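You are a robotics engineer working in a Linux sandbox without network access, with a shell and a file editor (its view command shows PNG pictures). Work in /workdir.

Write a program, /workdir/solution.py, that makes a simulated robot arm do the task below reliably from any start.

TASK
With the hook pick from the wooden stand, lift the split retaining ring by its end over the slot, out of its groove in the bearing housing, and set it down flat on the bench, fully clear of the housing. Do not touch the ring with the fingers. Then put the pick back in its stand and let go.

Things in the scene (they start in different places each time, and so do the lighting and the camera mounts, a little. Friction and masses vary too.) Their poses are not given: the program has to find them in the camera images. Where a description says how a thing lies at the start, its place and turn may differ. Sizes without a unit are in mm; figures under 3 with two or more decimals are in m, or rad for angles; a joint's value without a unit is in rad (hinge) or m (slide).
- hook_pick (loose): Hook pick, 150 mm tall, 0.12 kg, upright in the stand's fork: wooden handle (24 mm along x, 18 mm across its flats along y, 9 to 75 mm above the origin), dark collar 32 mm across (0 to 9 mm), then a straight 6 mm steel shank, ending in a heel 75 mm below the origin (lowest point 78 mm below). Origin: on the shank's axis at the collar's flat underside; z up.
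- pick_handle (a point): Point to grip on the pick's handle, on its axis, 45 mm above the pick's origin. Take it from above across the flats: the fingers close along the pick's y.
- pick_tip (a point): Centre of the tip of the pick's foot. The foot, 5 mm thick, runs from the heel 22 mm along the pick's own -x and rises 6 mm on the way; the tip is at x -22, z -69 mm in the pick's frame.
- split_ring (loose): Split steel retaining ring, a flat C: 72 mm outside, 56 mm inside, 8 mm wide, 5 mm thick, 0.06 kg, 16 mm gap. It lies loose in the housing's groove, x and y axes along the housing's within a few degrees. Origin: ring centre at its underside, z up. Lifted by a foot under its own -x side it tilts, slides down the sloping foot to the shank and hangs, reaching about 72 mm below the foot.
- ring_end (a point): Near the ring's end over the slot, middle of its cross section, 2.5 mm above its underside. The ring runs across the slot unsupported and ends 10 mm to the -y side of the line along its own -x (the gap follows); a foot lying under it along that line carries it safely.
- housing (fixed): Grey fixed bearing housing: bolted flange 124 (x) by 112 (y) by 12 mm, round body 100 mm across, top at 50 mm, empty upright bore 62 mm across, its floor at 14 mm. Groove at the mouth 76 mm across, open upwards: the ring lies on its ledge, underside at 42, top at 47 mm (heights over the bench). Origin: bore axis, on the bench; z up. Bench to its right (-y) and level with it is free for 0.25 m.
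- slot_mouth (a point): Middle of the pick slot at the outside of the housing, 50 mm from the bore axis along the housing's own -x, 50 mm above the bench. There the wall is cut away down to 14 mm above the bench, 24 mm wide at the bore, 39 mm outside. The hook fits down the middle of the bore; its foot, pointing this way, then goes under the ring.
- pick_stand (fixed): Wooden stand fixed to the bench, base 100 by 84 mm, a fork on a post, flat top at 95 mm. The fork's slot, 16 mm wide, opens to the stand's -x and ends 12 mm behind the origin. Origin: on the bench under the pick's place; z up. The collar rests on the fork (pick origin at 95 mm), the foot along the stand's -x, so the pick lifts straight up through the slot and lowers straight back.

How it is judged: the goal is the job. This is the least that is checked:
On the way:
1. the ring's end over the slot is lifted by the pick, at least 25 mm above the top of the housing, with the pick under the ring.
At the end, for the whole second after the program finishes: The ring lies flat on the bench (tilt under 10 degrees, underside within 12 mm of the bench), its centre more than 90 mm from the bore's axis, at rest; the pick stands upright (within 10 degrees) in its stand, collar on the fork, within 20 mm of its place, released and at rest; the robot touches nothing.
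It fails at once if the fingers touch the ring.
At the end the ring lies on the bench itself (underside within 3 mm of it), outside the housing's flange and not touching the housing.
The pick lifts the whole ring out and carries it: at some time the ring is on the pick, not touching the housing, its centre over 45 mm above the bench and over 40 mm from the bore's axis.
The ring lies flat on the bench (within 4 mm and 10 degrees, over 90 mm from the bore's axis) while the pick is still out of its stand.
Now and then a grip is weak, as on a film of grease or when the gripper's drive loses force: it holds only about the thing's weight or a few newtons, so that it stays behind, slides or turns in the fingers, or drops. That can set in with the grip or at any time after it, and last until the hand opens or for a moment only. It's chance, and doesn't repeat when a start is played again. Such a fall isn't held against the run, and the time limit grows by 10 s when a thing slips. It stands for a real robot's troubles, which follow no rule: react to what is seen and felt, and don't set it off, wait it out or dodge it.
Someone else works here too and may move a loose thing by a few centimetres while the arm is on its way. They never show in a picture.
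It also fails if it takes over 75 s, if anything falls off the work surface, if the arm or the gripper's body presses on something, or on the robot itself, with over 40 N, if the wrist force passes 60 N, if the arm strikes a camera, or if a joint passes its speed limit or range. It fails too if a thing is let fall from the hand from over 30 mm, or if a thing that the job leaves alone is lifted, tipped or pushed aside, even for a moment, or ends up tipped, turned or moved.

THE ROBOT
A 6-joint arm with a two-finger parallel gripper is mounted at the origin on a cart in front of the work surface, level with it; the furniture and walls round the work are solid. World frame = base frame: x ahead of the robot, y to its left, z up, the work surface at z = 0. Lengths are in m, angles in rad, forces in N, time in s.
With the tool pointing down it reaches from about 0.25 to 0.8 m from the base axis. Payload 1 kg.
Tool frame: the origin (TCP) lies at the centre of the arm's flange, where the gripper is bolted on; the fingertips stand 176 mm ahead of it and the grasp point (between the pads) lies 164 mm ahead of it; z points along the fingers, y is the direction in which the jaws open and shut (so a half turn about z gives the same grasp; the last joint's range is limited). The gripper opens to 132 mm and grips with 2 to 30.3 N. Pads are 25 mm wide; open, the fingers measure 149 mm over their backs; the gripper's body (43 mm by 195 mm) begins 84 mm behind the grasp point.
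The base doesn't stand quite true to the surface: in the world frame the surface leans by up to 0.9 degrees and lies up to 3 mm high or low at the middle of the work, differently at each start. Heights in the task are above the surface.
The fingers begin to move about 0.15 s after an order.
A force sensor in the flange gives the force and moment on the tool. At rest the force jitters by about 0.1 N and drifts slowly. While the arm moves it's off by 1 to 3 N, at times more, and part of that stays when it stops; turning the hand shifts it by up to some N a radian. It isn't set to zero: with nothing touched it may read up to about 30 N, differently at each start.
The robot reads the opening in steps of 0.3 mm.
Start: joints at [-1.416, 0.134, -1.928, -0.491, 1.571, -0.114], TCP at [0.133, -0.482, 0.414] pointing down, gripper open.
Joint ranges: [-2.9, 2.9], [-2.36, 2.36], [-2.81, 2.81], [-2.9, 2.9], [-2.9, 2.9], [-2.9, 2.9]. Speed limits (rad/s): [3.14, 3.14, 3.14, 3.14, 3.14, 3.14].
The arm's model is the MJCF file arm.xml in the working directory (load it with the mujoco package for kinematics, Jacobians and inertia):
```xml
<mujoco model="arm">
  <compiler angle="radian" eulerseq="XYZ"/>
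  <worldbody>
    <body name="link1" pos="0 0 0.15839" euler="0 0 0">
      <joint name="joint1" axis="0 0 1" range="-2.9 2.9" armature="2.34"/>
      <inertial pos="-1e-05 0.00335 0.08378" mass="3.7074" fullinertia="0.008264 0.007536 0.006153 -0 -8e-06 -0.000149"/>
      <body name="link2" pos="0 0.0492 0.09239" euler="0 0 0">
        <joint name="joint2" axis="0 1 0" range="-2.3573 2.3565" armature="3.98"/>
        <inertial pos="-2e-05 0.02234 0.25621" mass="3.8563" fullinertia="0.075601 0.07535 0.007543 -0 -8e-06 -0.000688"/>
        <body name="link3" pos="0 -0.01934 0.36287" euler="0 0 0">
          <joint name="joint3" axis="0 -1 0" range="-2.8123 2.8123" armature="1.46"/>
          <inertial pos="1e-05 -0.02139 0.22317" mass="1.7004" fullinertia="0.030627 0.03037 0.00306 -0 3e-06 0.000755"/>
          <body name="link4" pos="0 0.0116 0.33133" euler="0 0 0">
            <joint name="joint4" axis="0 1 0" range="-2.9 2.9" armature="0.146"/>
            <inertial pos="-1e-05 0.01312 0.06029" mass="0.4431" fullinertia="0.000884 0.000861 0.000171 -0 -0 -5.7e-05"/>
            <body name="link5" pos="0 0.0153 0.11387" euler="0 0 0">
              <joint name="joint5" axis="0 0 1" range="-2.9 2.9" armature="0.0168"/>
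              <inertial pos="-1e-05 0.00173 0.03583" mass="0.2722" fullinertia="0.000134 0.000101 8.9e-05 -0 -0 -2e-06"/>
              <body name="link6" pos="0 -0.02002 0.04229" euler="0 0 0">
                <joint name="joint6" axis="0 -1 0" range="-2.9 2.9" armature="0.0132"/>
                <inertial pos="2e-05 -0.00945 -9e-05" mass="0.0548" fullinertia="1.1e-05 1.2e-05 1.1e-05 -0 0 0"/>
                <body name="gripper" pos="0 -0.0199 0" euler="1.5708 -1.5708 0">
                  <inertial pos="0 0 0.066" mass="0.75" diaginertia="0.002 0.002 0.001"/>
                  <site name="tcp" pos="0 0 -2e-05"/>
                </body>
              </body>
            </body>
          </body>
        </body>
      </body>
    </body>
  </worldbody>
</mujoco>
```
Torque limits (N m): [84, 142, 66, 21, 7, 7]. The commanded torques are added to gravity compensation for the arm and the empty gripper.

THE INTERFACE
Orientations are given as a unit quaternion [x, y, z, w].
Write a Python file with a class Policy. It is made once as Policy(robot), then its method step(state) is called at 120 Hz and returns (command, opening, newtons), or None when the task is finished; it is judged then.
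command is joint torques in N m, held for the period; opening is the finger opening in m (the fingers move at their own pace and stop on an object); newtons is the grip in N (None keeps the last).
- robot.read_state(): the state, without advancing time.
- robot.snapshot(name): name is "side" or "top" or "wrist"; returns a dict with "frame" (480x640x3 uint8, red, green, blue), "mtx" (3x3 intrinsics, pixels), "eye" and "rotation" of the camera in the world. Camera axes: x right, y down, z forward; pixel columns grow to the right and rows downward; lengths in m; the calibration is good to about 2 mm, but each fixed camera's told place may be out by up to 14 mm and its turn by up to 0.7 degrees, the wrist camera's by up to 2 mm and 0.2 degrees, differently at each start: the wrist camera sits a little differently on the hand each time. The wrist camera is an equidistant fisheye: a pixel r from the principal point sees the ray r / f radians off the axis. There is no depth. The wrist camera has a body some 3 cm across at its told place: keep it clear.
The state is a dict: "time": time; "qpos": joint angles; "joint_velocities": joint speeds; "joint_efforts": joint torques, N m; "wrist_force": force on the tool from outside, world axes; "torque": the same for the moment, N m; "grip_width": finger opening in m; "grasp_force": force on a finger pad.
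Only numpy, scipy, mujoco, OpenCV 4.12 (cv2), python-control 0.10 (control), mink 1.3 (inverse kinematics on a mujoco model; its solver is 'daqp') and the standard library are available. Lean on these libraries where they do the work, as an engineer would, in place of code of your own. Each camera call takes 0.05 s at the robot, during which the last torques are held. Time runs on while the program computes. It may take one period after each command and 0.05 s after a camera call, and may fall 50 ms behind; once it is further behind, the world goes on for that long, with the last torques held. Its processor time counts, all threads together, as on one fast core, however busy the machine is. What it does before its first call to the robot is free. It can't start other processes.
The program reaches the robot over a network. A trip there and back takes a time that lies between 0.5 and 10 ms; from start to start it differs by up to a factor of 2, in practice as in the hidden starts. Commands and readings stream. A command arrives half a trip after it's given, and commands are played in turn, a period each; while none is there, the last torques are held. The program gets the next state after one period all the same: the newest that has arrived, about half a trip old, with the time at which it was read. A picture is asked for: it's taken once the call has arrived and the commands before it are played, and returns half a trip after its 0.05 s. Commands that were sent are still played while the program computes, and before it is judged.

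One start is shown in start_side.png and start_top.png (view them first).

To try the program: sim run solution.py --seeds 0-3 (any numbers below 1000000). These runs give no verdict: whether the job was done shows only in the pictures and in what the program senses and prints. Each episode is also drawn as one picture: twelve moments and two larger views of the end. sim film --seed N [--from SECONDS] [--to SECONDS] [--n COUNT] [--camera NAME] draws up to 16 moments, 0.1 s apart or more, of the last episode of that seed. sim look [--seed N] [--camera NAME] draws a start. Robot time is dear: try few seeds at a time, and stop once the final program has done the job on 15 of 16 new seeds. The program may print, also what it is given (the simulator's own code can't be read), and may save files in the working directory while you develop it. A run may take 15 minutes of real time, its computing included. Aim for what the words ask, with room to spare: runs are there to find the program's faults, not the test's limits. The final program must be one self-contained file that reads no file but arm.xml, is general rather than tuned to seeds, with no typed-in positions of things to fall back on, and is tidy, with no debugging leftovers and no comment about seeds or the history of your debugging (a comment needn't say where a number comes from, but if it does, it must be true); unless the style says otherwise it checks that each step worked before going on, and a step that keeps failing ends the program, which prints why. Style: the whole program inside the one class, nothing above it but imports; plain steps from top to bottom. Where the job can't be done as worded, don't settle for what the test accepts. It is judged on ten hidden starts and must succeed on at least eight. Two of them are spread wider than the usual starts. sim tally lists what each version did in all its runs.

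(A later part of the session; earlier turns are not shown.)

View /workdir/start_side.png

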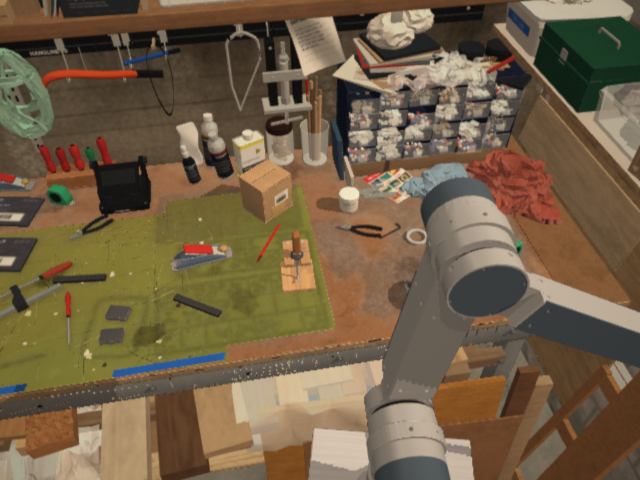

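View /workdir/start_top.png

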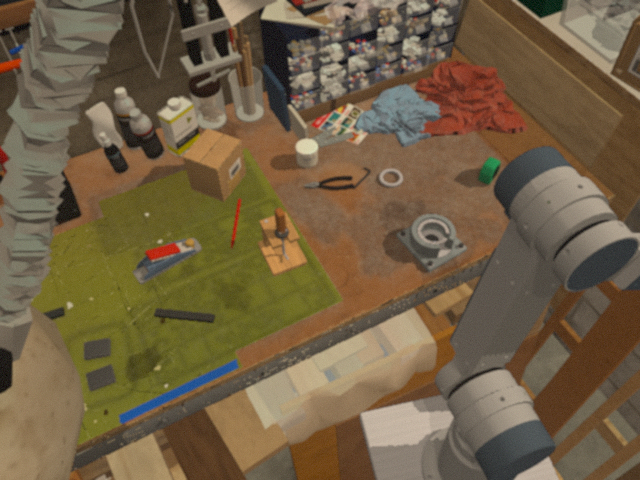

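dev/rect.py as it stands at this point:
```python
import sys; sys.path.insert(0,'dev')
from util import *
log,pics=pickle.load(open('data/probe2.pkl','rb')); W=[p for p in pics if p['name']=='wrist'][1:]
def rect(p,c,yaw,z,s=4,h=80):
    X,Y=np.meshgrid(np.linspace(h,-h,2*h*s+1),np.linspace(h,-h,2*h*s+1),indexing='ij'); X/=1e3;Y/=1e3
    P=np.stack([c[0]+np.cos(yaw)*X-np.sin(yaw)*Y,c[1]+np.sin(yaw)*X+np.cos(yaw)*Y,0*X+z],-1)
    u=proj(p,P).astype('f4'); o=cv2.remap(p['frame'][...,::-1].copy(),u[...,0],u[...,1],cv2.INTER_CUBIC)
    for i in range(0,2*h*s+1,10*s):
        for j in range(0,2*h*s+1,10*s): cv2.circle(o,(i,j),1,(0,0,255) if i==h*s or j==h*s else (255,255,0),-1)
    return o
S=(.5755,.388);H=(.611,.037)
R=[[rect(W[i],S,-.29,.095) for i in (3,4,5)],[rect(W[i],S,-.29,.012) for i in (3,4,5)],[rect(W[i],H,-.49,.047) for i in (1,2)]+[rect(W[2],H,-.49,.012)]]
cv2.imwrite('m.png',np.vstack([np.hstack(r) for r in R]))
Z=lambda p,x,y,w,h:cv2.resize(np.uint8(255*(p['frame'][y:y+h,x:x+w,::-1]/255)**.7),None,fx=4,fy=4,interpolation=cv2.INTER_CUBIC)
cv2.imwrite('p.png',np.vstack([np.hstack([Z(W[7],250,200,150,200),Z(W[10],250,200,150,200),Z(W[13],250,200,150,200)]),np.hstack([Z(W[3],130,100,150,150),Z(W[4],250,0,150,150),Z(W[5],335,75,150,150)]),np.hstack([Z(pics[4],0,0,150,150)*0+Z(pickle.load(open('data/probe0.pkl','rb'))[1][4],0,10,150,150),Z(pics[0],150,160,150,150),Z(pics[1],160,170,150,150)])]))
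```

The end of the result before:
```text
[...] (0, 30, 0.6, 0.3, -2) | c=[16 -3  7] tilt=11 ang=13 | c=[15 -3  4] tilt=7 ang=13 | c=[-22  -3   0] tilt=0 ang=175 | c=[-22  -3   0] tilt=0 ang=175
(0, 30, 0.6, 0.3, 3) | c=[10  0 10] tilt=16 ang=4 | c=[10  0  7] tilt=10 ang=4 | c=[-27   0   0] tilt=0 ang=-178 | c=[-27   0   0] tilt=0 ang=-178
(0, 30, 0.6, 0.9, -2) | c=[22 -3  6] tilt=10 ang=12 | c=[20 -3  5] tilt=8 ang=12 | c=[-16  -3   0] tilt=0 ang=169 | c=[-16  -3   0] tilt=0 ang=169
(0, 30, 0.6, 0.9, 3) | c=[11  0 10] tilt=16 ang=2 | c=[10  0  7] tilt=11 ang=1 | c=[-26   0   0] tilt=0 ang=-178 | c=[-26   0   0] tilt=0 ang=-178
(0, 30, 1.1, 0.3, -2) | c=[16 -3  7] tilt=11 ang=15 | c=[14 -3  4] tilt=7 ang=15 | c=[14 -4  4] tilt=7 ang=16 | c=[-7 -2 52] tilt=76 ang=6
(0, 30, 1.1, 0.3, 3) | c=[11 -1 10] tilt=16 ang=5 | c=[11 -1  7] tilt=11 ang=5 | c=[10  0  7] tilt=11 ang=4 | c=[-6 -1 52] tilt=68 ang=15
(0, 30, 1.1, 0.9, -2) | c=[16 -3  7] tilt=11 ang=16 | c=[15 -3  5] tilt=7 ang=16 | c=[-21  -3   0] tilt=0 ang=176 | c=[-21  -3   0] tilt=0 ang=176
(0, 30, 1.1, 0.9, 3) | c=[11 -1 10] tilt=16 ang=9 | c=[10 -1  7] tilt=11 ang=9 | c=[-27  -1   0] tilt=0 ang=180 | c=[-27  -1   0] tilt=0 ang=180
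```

```bash
cd /workdir; cat > dev/fric.py <<'E'
import pickle,numpy as np,mujoco,sys
m=mujoco.MjModel.from_xml_path('arm.xml');d=mujoco.MjData(m)
log=pickle.load(open(sys.argv[1],'rb'))[0]
t=np.array([l[0]['time'] for l in log]);q=np.array([l[0]['qpos'] for l in log]);v=np.array([l[0]['joint_velocities'] for l in log]);tau=np.array([l[2] for l in log]);ef=np.array([l[0]['joint_efforts'] for l in log])
from scipy.signal import savgol_filter
a=savgol_filter(v,11,2,deriv=1,delta=1/120,axis=0);R=[];G=[]
for i in range(len(t)):
    d.qpos[:]=q[i];d.qvel[:]=v[i];d.qacc[:]=a[i];o=np.zeros(6);mujoco.mj_kinematics(m,d);mujoco.mj_comPos(m,d);mujoco.mj_comVel(m,d);mujoco.mj_rne(m,d,1,o);R.append(ef[i]-o-m.dof_armature*a[i])
    d.qvel[:]=0;mujoco.mj_comVel(m,d);mujoco.mj_rne(m,d,0,o);G.append(o.copy())
R=np.array(R);G=np.array(G)
import matplotlib; matplotlib.use('Agg'); import matplotlib.pyplot as plt
f,ax=plt.subplots(2,3,figsize=(16,9))
for j in range(6):
    k=abs(v[:,j])>.02; ax.flat[j].scatter(v[:,j],R[:,j],c=abs(G[:,j]),s=3); ax.flat[j].grid()
    if k.sum()>20: print(j,np.linalg.lstsq(np.c_[np.sign(v[k,j]),v[k,j],np.ones(k.sum())],R[k,j],rcond=None)[0].round(3))
plt.savefig('p.png')
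print([round(np.std((ef-G)[k:len(t)-4+k,1]-tau[:-4,1]),3) for k in range(5)])
E
python dev/fric.py data/probe2.pkl
```

View /workdir/p.png

```text
0 [ 4.02   2.928 -0.149]
1 [ 7.752  4.356 -0.338]
2 [3.389 0.737 0.203]
3 [ 0.806  0.219 -0.069]
5 [0.296 0.078 0.   ]
[np.float64(0.291), np.float64(0.095), np.float64(0.285), np.float64(0.463), np.float64(0.656)]
```

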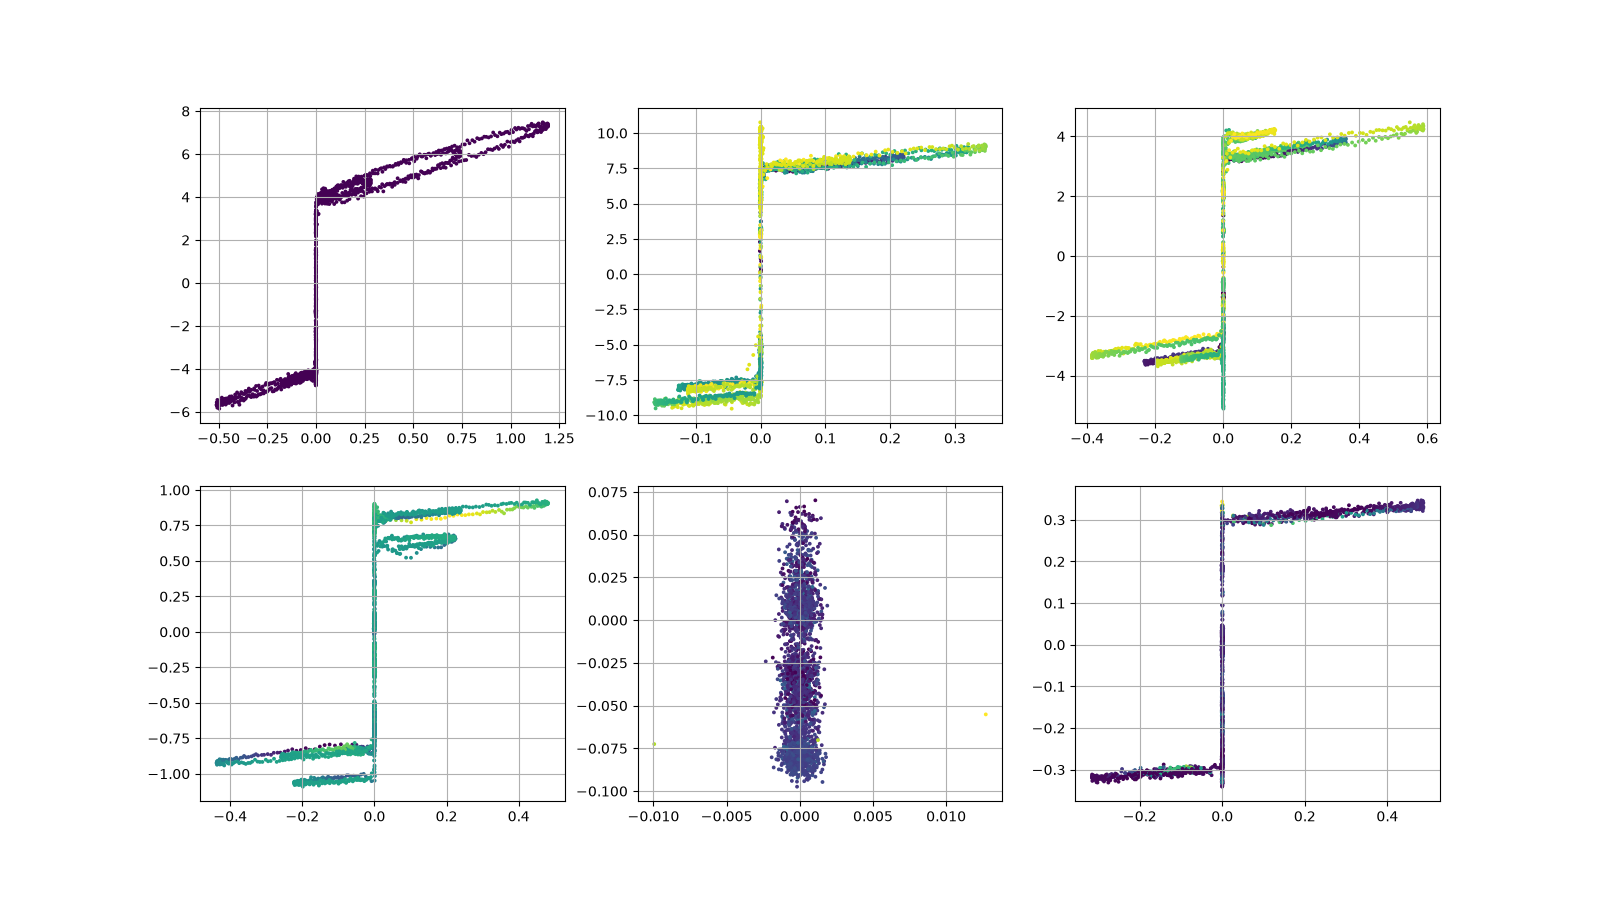

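```bash
cd /workdir; cat > dev/vision.txt <<'E'
    # ------------------------------------------------------------------ geometry

    @staticmethod
    def pose(x=0.0, y=0.0, z=0.0, yaw=0.0, pitch=0.0, roll=0.0):
        frame = np.eye(4)
        frame[:3, :3] = Rotation.from_euler("ZYX", [yaw, pitch, roll]).as_matrix()
        frame[:3, 3] = x, y, z
        return frame

    @staticmethod
    def apply(frame, points):
        return np.asarray(points) @ frame[:3, :3].T + frame[:3, 3]

    @staticmethod
    def yaw_of(frame):
        return np.arctan2(frame[1, 0], frame[0, 0])

    @staticmethod
    def grid(xs, ys, zs=(0.0,)):
        return np.array(list(product(xs, ys, zs)), float)

    @staticmethod
    def circle(radius, z, x=0.0, y=0.0, start=0.0, stop=2 * np.pi, count=25):
        angles = np.linspace(start, stop, count)
        return np.c_[x + radius * np.cos(angles), y + radius * np.sin(angles), np.full(count, z)]

    def rounded(self, centres, radius):
        """Corner points of the convex solid that wraps equal balls at the given centres."""
        ball = np.vstack([self.circle(radius * np.cos(a), radius * np.sin(a), count=13)
                          for a in np.linspace(-np.pi / 2, np.pi / 2, 7)])
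        return np.vstack([ball + centre for centre in centres])

    @staticmethod
    def make_part(solids, marks=()):
        """Edge model of a part from convex solids and polylines on its surface, given in mm."""
        edges, planes = [], []
        for corners in solids:
            hull = ConvexHull(np.asarray(corners) / 1000)
            planes.append(np.unique(hull.equations.round(7), axis=0))
            for face, neighbours in enumerate(hull.neighbors):
                for corner, other in enumerate(neighbours):
                    normals = hull.equations[[face, other], :3]
                    if other > face and normals[0] @ normals[1] < 0.9999:
                        edges.append((*hull.points[np.delete(hull.simplices[face], corner)], normals))
        for line in marks:
            line = np.asarray(line) / 1000
            edges += [(a, b, np.array([[0, 0, 1.0], [0, 0, -1.0]])) for a, b in zip(line, line[1:])]
        points, spans, faces = [], [], []
        for a, b, normals in edges:
            count = max(1, round(np.linalg.norm(b - a) / 0.004))
            points += [a + (b - a) * (i + 0.5) / count for i in range(count)]
            spans += [(b - a) / count] * count
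            faces += [normals] * count
        return SimpleNamespace(points=np.array(points), spans=np.array(spans), faces=np.array(faces), planes=planes)

    def build_parts(self):
        """Sizes are from the task's description; those it leaves out were measured in wrist pictures."""
        box, circle = self.grid, self.circle
        slot = [[(-28.6, 12 * side, 42), (-46, 19.5 * side, 50)] for side in (-1, 1)]
        self.housing_part = self.make_part(
            [box((-62, 62), (-56, 56), (0, 12))],
            [circle(50, 50, start=-2.74, stop=2.74, count=41), circle(38, 50, start=-2.74, stop=2.74, count=33),
             circle(17, 14), *slot, *(circle(5.5, 18, x, y, count=9) for x, y in product((-51, 51), (-46, 46)))])
        self.stand_part = self.make_part(
            [box((-42, 58), (-42, 42), (0, 10)), box((34, 52), (-32, 32), (10, 85)), box((12, 52), (-32, 32), (85, 95)),
             box((-30, 12), (8, 32), (85, 95)), box((-30, 12), (-32, -8), (85, 95))],
            [circle(4.3, 96, 43, y, count=9) for y in (-18.5, 18.5)])
        self.pick_part = self.make_part(
            [self.rounded(box((-7.5, 7.5), (-4.5, 4.5), (13.5, 70.5)), 4.5),
             np.vstack([circle(16, 0), circle(16, 4), circle(12, 9)]),
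             self.rounded([(0, 0, 0), (0, 0, -75)], 3), self.rounded([(0, 0, -75), (-22, 0, -69)], 2.5)])
        self.ring_part = self.make_part([], [circle(28, 5, count=37), circle(36, 5, count=49)])

    # ------------------------------------------------------------------ vision

    def make_view(self, shot, fisheye):
        """A picture with its camera and the structure tensor of its brightness and colour edges."""
        red, green, blue = cv2.split(np.log(cv2.GaussianBlur(np.float32(shot["frame"]), (0, 0), 0.8) + 15))
        colour = cv2.merge([0.6 * green, 2.0 * (red - green), 1.2 * (green - blue)])
        dx, dy = (cv2.Sobel(colour, cv2.CV_32F, *order, scale=1 / 8) for order in ((1, 0), (0, 1)))
        xx, xy, yy = (np.einsum("ijk,ijk->ij", a, b) for a, b in ((dx, dx), (dx, dy), (dy, dy)))
        direction = cv2.merge([xx - yy, 2 * xy]) / (xx + yy + self.EDGE ** 2)[..., None]
        return SimpleNamespace(
            colour=colour, tensor=cv2.merge([xx, xy, yy]), direction=cv2.GaussianBlur(direction, (0, 0), 1.2),
            eye=np.array(shot["eye"]), axes=Rotation.from_quat(shot["rotation"]).as_matrix(),
            mtx=np.array(shot["mtx"]), fisheye=fisheye, blockers=[])

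    @staticmethod
    def project(view, points):
        x, y, z = np.moveaxis((points - view.eye.astype(points.dtype)) @ view.axes.astype(points.dtype), -1, 0)
        if view.fisheye:
            radius = np.sqrt(x * x + y * y) + 1e-9
            scale = np.arctan2(radius, z) / radius
        else:
            scale = 1 / z
        (fx, _, cx), (_, fy, cy), _ = view.mtx.tolist()
        return np.stack([fx * scale * x + cx, fy * scale * y + cy], -1)

    @staticmethod
    def sample(image, pixels):
        return cv2.remap(image, np.float32(pixels), None, cv2.INTER_LINEAR)

    def hidden(self, view, points, part, frame):
        """Which world points lie behind the solids of a part."""
        to_part = np.linalg.inv(frame)
        eye = self.apply(to_part, view.eye)
        rays = self.apply(to_part, points) - eye
        covered = np.zeros(len(points), bool)
        for planes in part.planes:
            rate = rays @ planes[:, :3].T + 1e-12
            crossing = -(planes[:, :3] @ eye + planes[:, 3] + 0.0003) / rate
            enter = np.where(rate < 0, crossing, 0).max(1)
            covered |= enter < np.where(rate > 0, crossing, 1).min(1).clip(max=1)
        return covered

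    def outline(self, view, part, frame):
        """Visible edge points of a part (world), their normals in the picture and their lengths in pixels."""
        sight = self.apply(np.linalg.inv(frame), view.eye) - part.points
        front = np.einsum("nfk,nk->nf", part.faces, sight) > 0
        sharp = np.einsum("nk,nk->n", part.faces[:, 0], part.faces[:, 1]) < 0.3
        chosen = (front[:, 0] != front[:, 1]) | (sharp & front[:, 0])
        points, spans = self.apply(frame, part.points[chosen]), part.spans[chosen] @ frame[:3, :3].T
        pixels = self.project(view, points)
        along = self.project(view, points + spans) - pixels
        lengths = np.linalg.norm(along, axis=1) + 1e-9
        seen = np.all((pixels > 3) & (pixels < (636, 476)), axis=1)
        for blocker in [(part, frame), *view.blockers]:
            seen &= ~self.hidden(view, points, *blocker)
        return points[seen], (along[:, ::-1] * (1, -1) / lengths[:, None])[seen], lengths[seen]

    def search(self, view, part, frames, shifts):
        """The frame, moved by one of the shifts, at which the part's outline best follows the picture's edges."""
        best, best_score = frames[0], -np.inf
        for frame in frames:
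            points, normals, lengths = self.outline(view, part, frame)
            if len(points) < 20:
                continue
            wanted = np.c_[normals[:, 0] ** 2 - normals[:, 1] ** 2, 2 * normals[:, 0] * normals[:, 1]]
            found = self.sample(view.direction, self.project(view, np.float32(shifts)[:, None] + np.float32(points)))
            scores = found.reshape(len(shifts), -1) @ np.float32(wanted * lengths[:, None]).ravel() / lengths.sum()
            if scores.max() > best_score:
                best, best_score = self.pose(*shifts[scores.argmax()]) @ frame, scores.max()
        return best

    def match_edges(self, view, part, frame, reach):
        """For the outline: points, normals, lengths, the nearby edge's pixel, its distance and its strength."""
        points, normals, lengths = self.outline(view, part, frame)
        if not len(points):
            return points, normals, lengths, normals, lengths, lengths
        offsets = np.arange(-reach - 0.5, reach + 1, 0.5)
        pixels = self.project(view, points)
        tensor = self.sample(view.tensor, pixels[:, None] + offsets[:, None] * normals[:, None])
        across = np.c_[normals[:, 0] ** 2, 2 * normals[:, 0] * normals[:, 1], normals[:, 1] ** 2]
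        profile = np.sqrt(np.einsum("nok,nk->no", tensor, across).clip(min=0))
        before, here, after = profile[:, :-2], profile[:, 1:-1], profile[:, 2:]
        strength = (here >= before) * (here > after) * here ** 2 / (here ** 2 + self.EDGE ** 2)
        peak = np.arange(len(points)), (strength * np.exp(-(offsets[1:-1] / reach) ** 2)).argmax(1)
        bend = (2 * here - before - after)[peak].clip(min=1e-6)
        distance = offsets[1:-1][peak[1]] + (0.25 * (after - before)[peak] / bend).clip(-0.25, 0.25)
        return points, normals, lengths, pixels + distance[:, None] * normals, distance, strength[peak]

    def refine(self, views, part, frame, free):
        """Fit the free ones of a frame's own x, y, z, roll, pitch, yaw; also returns the share of the outline found."""
        def moved(values):
            change = np.zeros(6)
            change[list(free)] = values
            return frame @ self.pose(*change[:3] / 1000, *change[:2:-1] / 50)

        def residuals(values):
            shift = moved(values) @ np.linalg.inv(frame)
            errors = [((self.project(view, self.apply(shift, points)) - edges) * normals).sum(1) * weights
                      for view, points, normals, edges, weights in matches]
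            return np.concatenate([*errors, 0.1 * values])

        for reach in (5, 4, 3, 2, 2):
            matches = []
            for view in views:
                points, normals, lengths, edges, distance, strength = self.match_edges(view, part, frame, reach)
                weights = np.sqrt(lengths * strength / (1 + (3 * distance / reach) ** 2))
                matches.append((view, points, normals, edges, weights))
            frame = moved(least_squares(residuals, np.zeros(len(free)), loss="soft_l1", max_nfev=4).x)
        return frame, self.support(views, part, frame)

    def support(self, views, part, frame):
        found, total = 0.0, 1e-9
        for view in views:
            _, _, lengths, _, distance, strength = self.match_edges(view, part, frame, 2)
            found += lengths @ ((abs(distance) < 1.2) & (strength > 0.3))
            total += lengths.sum()
        return found / total
E
cat > dev/vt.py <<'E'
import sys,time,pickle; sys.path.insert(0,'dev')
import numpy as np,cv2
from itertools import product
from types import SimpleNamespace
from scipy.spatial import ConvexHull
from scipy.optimize import least_squares
from scipy.spatial.transform import Rotation
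exec('class V:\n    EDGE=0.04\n'+open('dev/vision.txt').read())
v=V(); v.build_parts()
def view(p):
    w=v.make_view(dict(p,rotation=Rotation.from_matrix(p['rotation']).as_quat()),p['name']=='wrist'); w.frame=p['frame']; return w
def draw(w,items,half=80,s=4):
    c=np.mean([v.project(w,v.apply(f,p.points)).mean(0) for p,f in items[:1]],0); o=np.clip(c-half,0,[640-2*half,480-2*half]).astype(int)
    im=cv2.resize(np.uint8(255*(w.frame[o[1]:o[1]+2*half,o[0]:o[0]+2*half,::-1]/255)**.75),None,fx=s,fy=s,interpolation=cv2.INTER_CUBIC)
    for p,f in items:
        for u in v.project(w,v.outline(w,p,f)[0]): cv2.circle(im,tuple(np.round((u-o+.5)*s-.5).astype(int).tolist()),1,(0,0,255) if p is not v.pick_part else (255,255,0),-1)
    return im
def tile(I,n,name):
    I=list(I)
    while len(I)%n: I.append(I[0]*0)
    cv2.imwrite(name,np.vstack([np.hstack(I[i:i+n]) for i in range(0,len(I),n)]))
def fmt(f): return np.r_[f[:3,3]*1e3,np.degrees(Rotation.from_matrix(f[:3,:3]).as_euler('ZYX'))].round(1)
np.set_printoptions(suppress=True,linewidth=160)
E
cat > dev/t1.py <<'E'
exec(open('dev/vt.py').read())
pics=pickle.load(open('data/probe2.pkl','rb'))[1]; W=[view(p) for p in pics if p['name']=='wrist'][1:]
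t=time.time();H,s=v.refine(W[:3],v.housing_part,v.pose(.611,.037,0,-.49),(0,1,2,5));print(fmt(H),s,time.time()-t)
for k in ([0],[1],[2],[1,2]): f,s=v.refine([W[i] for i in k],v.housing_part,H,(0,1,2,5));print(k,fmt(f),s)
P=v.pose(.5755,.388,.095,-.34)
for w in W[3:8]: w.blockers=[(v.pick_part,P)]
S,s=v.refine(W[3:8],v.stand_part,v.pose(.5755,.388,0,-.34),(0,1,2,5));print(fmt(S),s)
for k in ([3],[4],[5],[6],[7],[3,5]): f,s=v.refine([W[i] for i in k],v.stand_part,S,(0,1,2,5));print(k,fmt(f),s)
for w in W[3:8]: w.blockers=[(v.stand_part,S)]
P,s=v.refine(W[3:8],v.pick_part,S@v.pose(z=.095),(0,1,5));print(fmt(P),s)
for k in ([3],[4],[5],[6],[7],[3,5]): f,s=v.refine([W[i] for i in k],v.pick_part,P,(0,1,5));print(k,fmt(f),s)
for w in W[3:8]: w.blockers=[(v.stand_part,S),(v.pick_part,P)]
tile([draw(w,[(v.housing_part,H)],100,3) for w in W[:3]]+[draw(w,[(v.pick_part,P),(v.stand_part,S)],75 if i<4 else 100,4 if i<4 else 3) for i,w in enumerate(W[3:8])],3,'m.png')
# top views
p=pics[0]; ref=p['frame'][...,::-1].copy(); sift=cv2.SIFT_create(3000); k0,d0=sift.detectAndCompute(ref,None); O=[]
for sd in range(24):
    im=cv2.imread(f'looks/top_{sd}.png');k,d=sift.detectAndCompute(im,None)
    m=[a for a,b in cv2.BFMatcher().knnMatch(d0,d,2) if a.distance<.7*b.distance]
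    Hm,_=cv2.findHomography(np.float32([k[a.trainIdx].pt for a in m]),np.float32([k0[a.queryIdx].pt for a in m]),cv2.RANSAC,2)
    q=dict(p,frame=cv2.warpPerspective(im,Hm,(640,480),flags=cv2.INTER_CUBIC,borderMode=cv2.BORDER_REPLICATE)[...,::-1].copy()); pickle.dump(q,open(f'looks/top_{sd}.pkl','wb'))
E
python dev/t1.py
```

View /workdir/m.png

```text
[611.2  37.6   0.7 -27.6   0.    0. ] 0.6948162840175593 0.06273698806762695
[0] [611.2  37.8   0.2 -27.6   0.    0. ] 0.7157259345575563
[1] [611.1  37.3   0.3 -27.6   0.    0. ] 0.6565630044395683
[2] [611.2  37.7   0.8 -27.7   0.    0. ] 0.6949183616143744
[1, 2] [611.2  37.5   0.7 -27.6   0.    0. ] 0.6711996394837328
[575.1 388.4   4.3 -20.    0.    0. ] 0.6657669964045869
[3] [575.  388.9   3.3 -20.    0.    0. ] 0.729519663032488
[4] [575.2 388.4   3.5 -20.    0.    0. ] 0.8866483303343927
[5] [575.1 387.8   2.7 -20.    0.    0. ] 0.6808380990405145
[6] [575.1 388.9   8.6 -20.2   0.    0. ] 0.7526825739069104
[7] [574.5 388.    3.1 -19.8   0.    0. ] 0.5889726579247311
[3, 5] [575.1 388.6   4.4 -20.    0.    0. ] 0.6760239190129677
[574.9 387.4  99.3 -17.9   0.    0. ] 0.3680399159348806
[3] [574.3 387.9  99.3  -5.8   0.    0. ] 0.714998683024415
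[4] [574.6 385.6  99.3 -25.1   0.    0. ] 0.7876099538395919
[5] [574.4 385.4  99.3 -23.6   0.    0. ] 0.9052682149795004
[6] [573.4 386.   99.3 -20.7   0.    0. ] 0.7210492461160698
[7] [573.5 386.4  99.3  -7.    0.    0. ] 0.49078785050482504
[3, 5] [574.6 385.8  99.3 -20.2   0.    0. ] 0.5762539083029011
```

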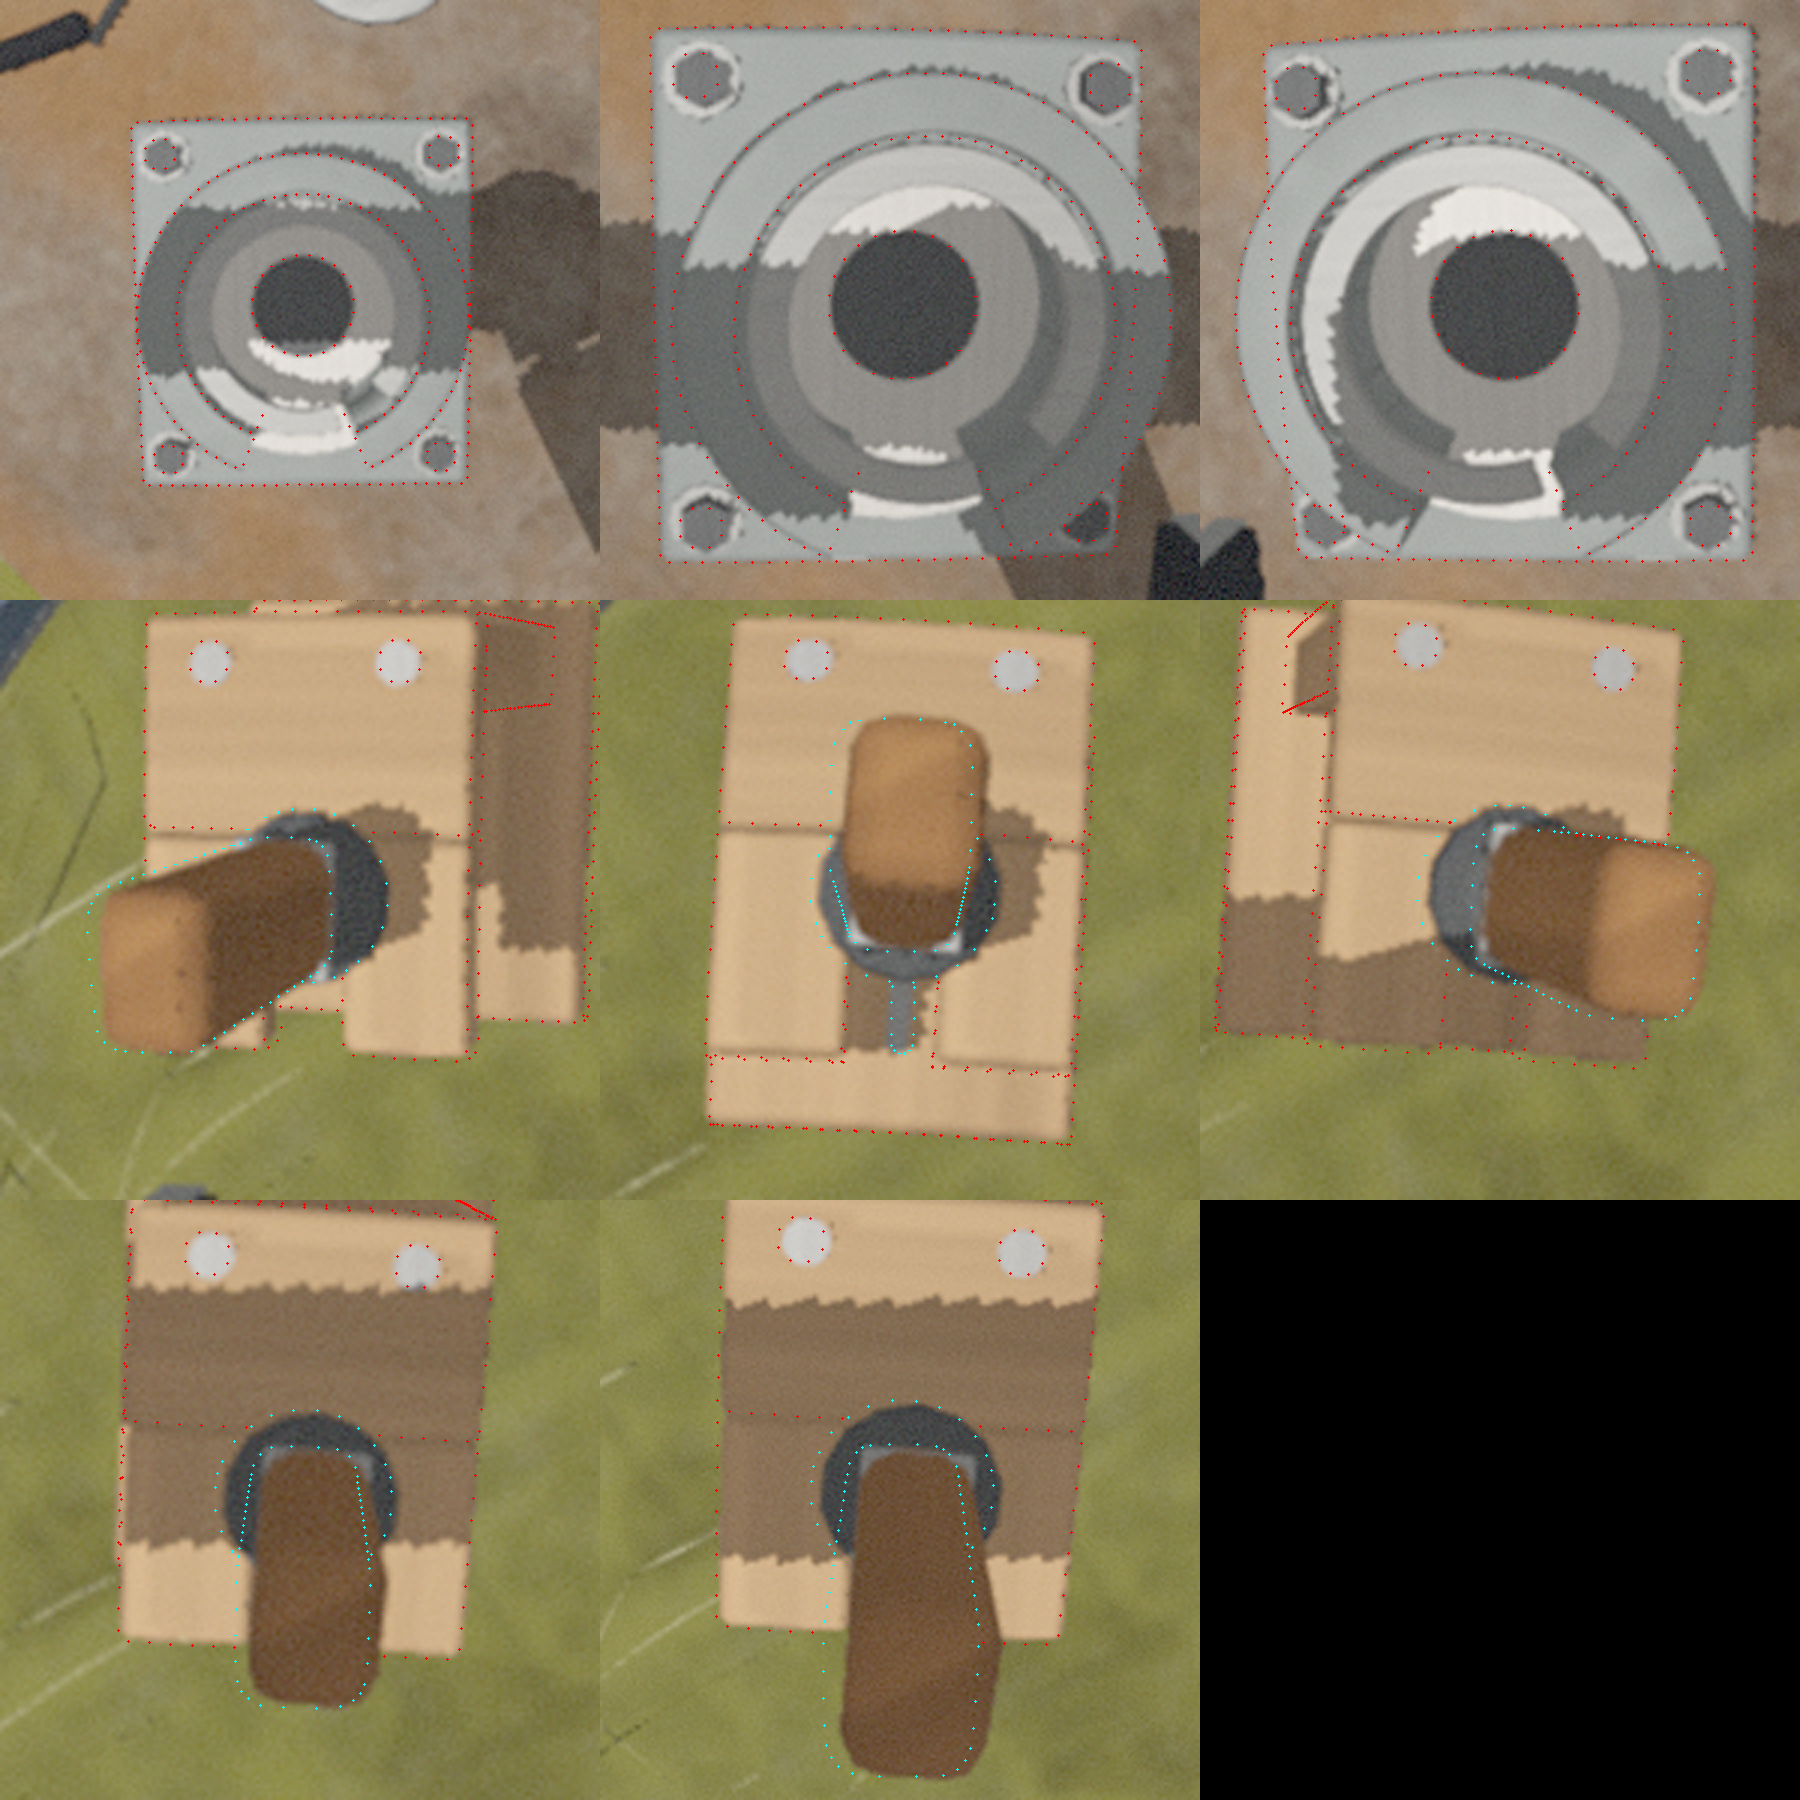

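```bash
cd /workdir; sed -i 's/for reach in (5, 4, 3, 2, 2):/for reach in (6, 5, 4, 3, 2, 2):/; s/(1 + (3 \* distance \/ reach) \*\* 2)/(1 + (2 * distance \/ reach) ** 2)/' dev/vision.txt
cat > dev/t2.py <<'E'
exec(open('dev/vt.py').read())
from scipy.optimize import minimize
pics=pickle.load(open('data/probe2.pkl','rb'))[1]; W=[view(p) for p in pics if p['name']=='wrist'][1:]
X=[view(p) for p in pickle.load(open('data/probe0.pkl','rb'))[1][4:5]]+W[3:8]
box,circle=v.grid,v.circle
def stand(a):
    x0,bh,fx0,fx1,fy,px0,py,sx,sy,th=a
    return v.make_part([box((x0,x0+100),(-42,42),(0,bh)),box((px0,fx1),(-py,py),(bh,95-th)),box((12,fx1),(-fy,fy),(95-th,95)),box((fx0,12),(8,fy),(95-th,95)),box((fx0,12),(-fy,-8),(95-th,95))],[circle(4.3,96,sx,y,count=9) for y in (-sy,sy)])
def pick(a):
    r,hx,hy,z0,z1,c1,cr,R=a
    return v.make_part([v.rounded(box((-hx+r,hx-r),(-hy+r,hy-r),(z0+r,z1-r)),r),np.vstack([circle(R,0),circle(R,c1),circle(cr,9)]),v.rounded([(0,0,0),(0,0,-75)],3),v.rounded([(0,0,-75),(-22,0,-69)],2.5)])
def cost(part,f):
    c=0;n=0
    for w in X:
        _,_,l,_,d,s=v.match_edges(w,part,f,2); c+=l@(s*np.exp(-d**2/1.0)); n+=l.sum()
    return c/n
def tune(mk,a,f,names):
    a=np.array(a,float)
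    for st in (1,1,1,.5,.5):
        f,s=v.refine(X,mk(a),f,range(6) if mk is stand else (0,1,3,4,5)); b=cost(mk(a),f)
        for i in range(len(a)):
            for sg in (1,-1):
                c=a.copy();c[i]+=sg*st; k=cost(mk(c),f)
                if k>b+1e-4:a,b=c,k;break
        print(fmt(f),round(s,2),round(b,3),a)
    return a,f
P=v.pose(.5745,.3858,.098,-.35)
for w in X: w.blockers=[(v.pick_part,P)]
a,S=tune(stand,[-42,10,-30,52,32,34,30,43,18.5,10],v.pose(.575,.388,.003,-.35),0); v.stand_part=stand(a); print(fmt(S@v.pose(z=.095)))
for w in X: w.blockers=[(v.stand_part,S)]
P[2,3]=S[2,3]+.095
a,P=tune(pick,[4.5,12,9,9,75,4,12,16],P,0); v.pick_part=pick(a)
for w in X: w.blockers=[(v.stand_part,S),(v.pick_part,P)]
tile([draw(w,[(v.pick_part,P),(v.stand_part,S)],75 if i<5 else 100,4 if i<5 else 3) for i,w in enumerate(X)],3,'m.png')
E
python dev/t2.py
```

View /workdir/m.png

```text
[575.6 389.    5.  -19.9  -0.4   0.6] 0.7 0.534 [-42.   11.  -29.   52.   32.   34.   29.   43.   17.5   9. ]
[575.7 389.    5.3 -20.   -0.5   0.6] 0.75 0.541 [-42.   10.  -29.   52.   32.   34.   28.   43.   17.5   8. ]
[575.6 389.    5.3 -19.9  -0.5   0.6] 0.76 0.55 [-42.    9.  -29.   52.   32.   34.   27.   43.   17.5   7. ]
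[575.7 389.    5.2 -19.9  -0.5   0.6] 0.77 0.561 [-42.    9.  -29.   52.   32.   33.5  27.   43.   18.    6.5]
[575.7 389.    5.1 -19.9  -0.5   0.6] 0.77 0.563 [-42.    9.5 -29.   52.   32.   33.5  27.   43.   18.    6. ]
[574.6 388.3 100.1 -19.9  -0.5   0.6]
[574.1 386.4 100.1 -22.1   0.8   0.7] 0.72 0.649 [ 5.5 12.   9.  10.  75.   3.  12.  15. ]
[574.4 386.3 100.1 -21.9   0.3   0.7] 0.9 0.69 [ 5.5 12.   9.  11.  75.   4.  13.  15. ]
[574.4 386.3 100.1 -21.8   0.3   0.7] 0.91 0.71 [ 5.5 12.   9.  12.  75.   5.  12.  15. ]
[574.4 386.3 100.1 -21.9   0.3   0.7] 0.93 0.723 [ 5.5 12.   9.  12.5 75.5  5.5 12.  15. ]
[574.4 386.2 100.1 -21.9   0.4   0.7] 0.95 0.739 [ 6.  12.   9.  12.5 76.   6.  12.  15. ]
```

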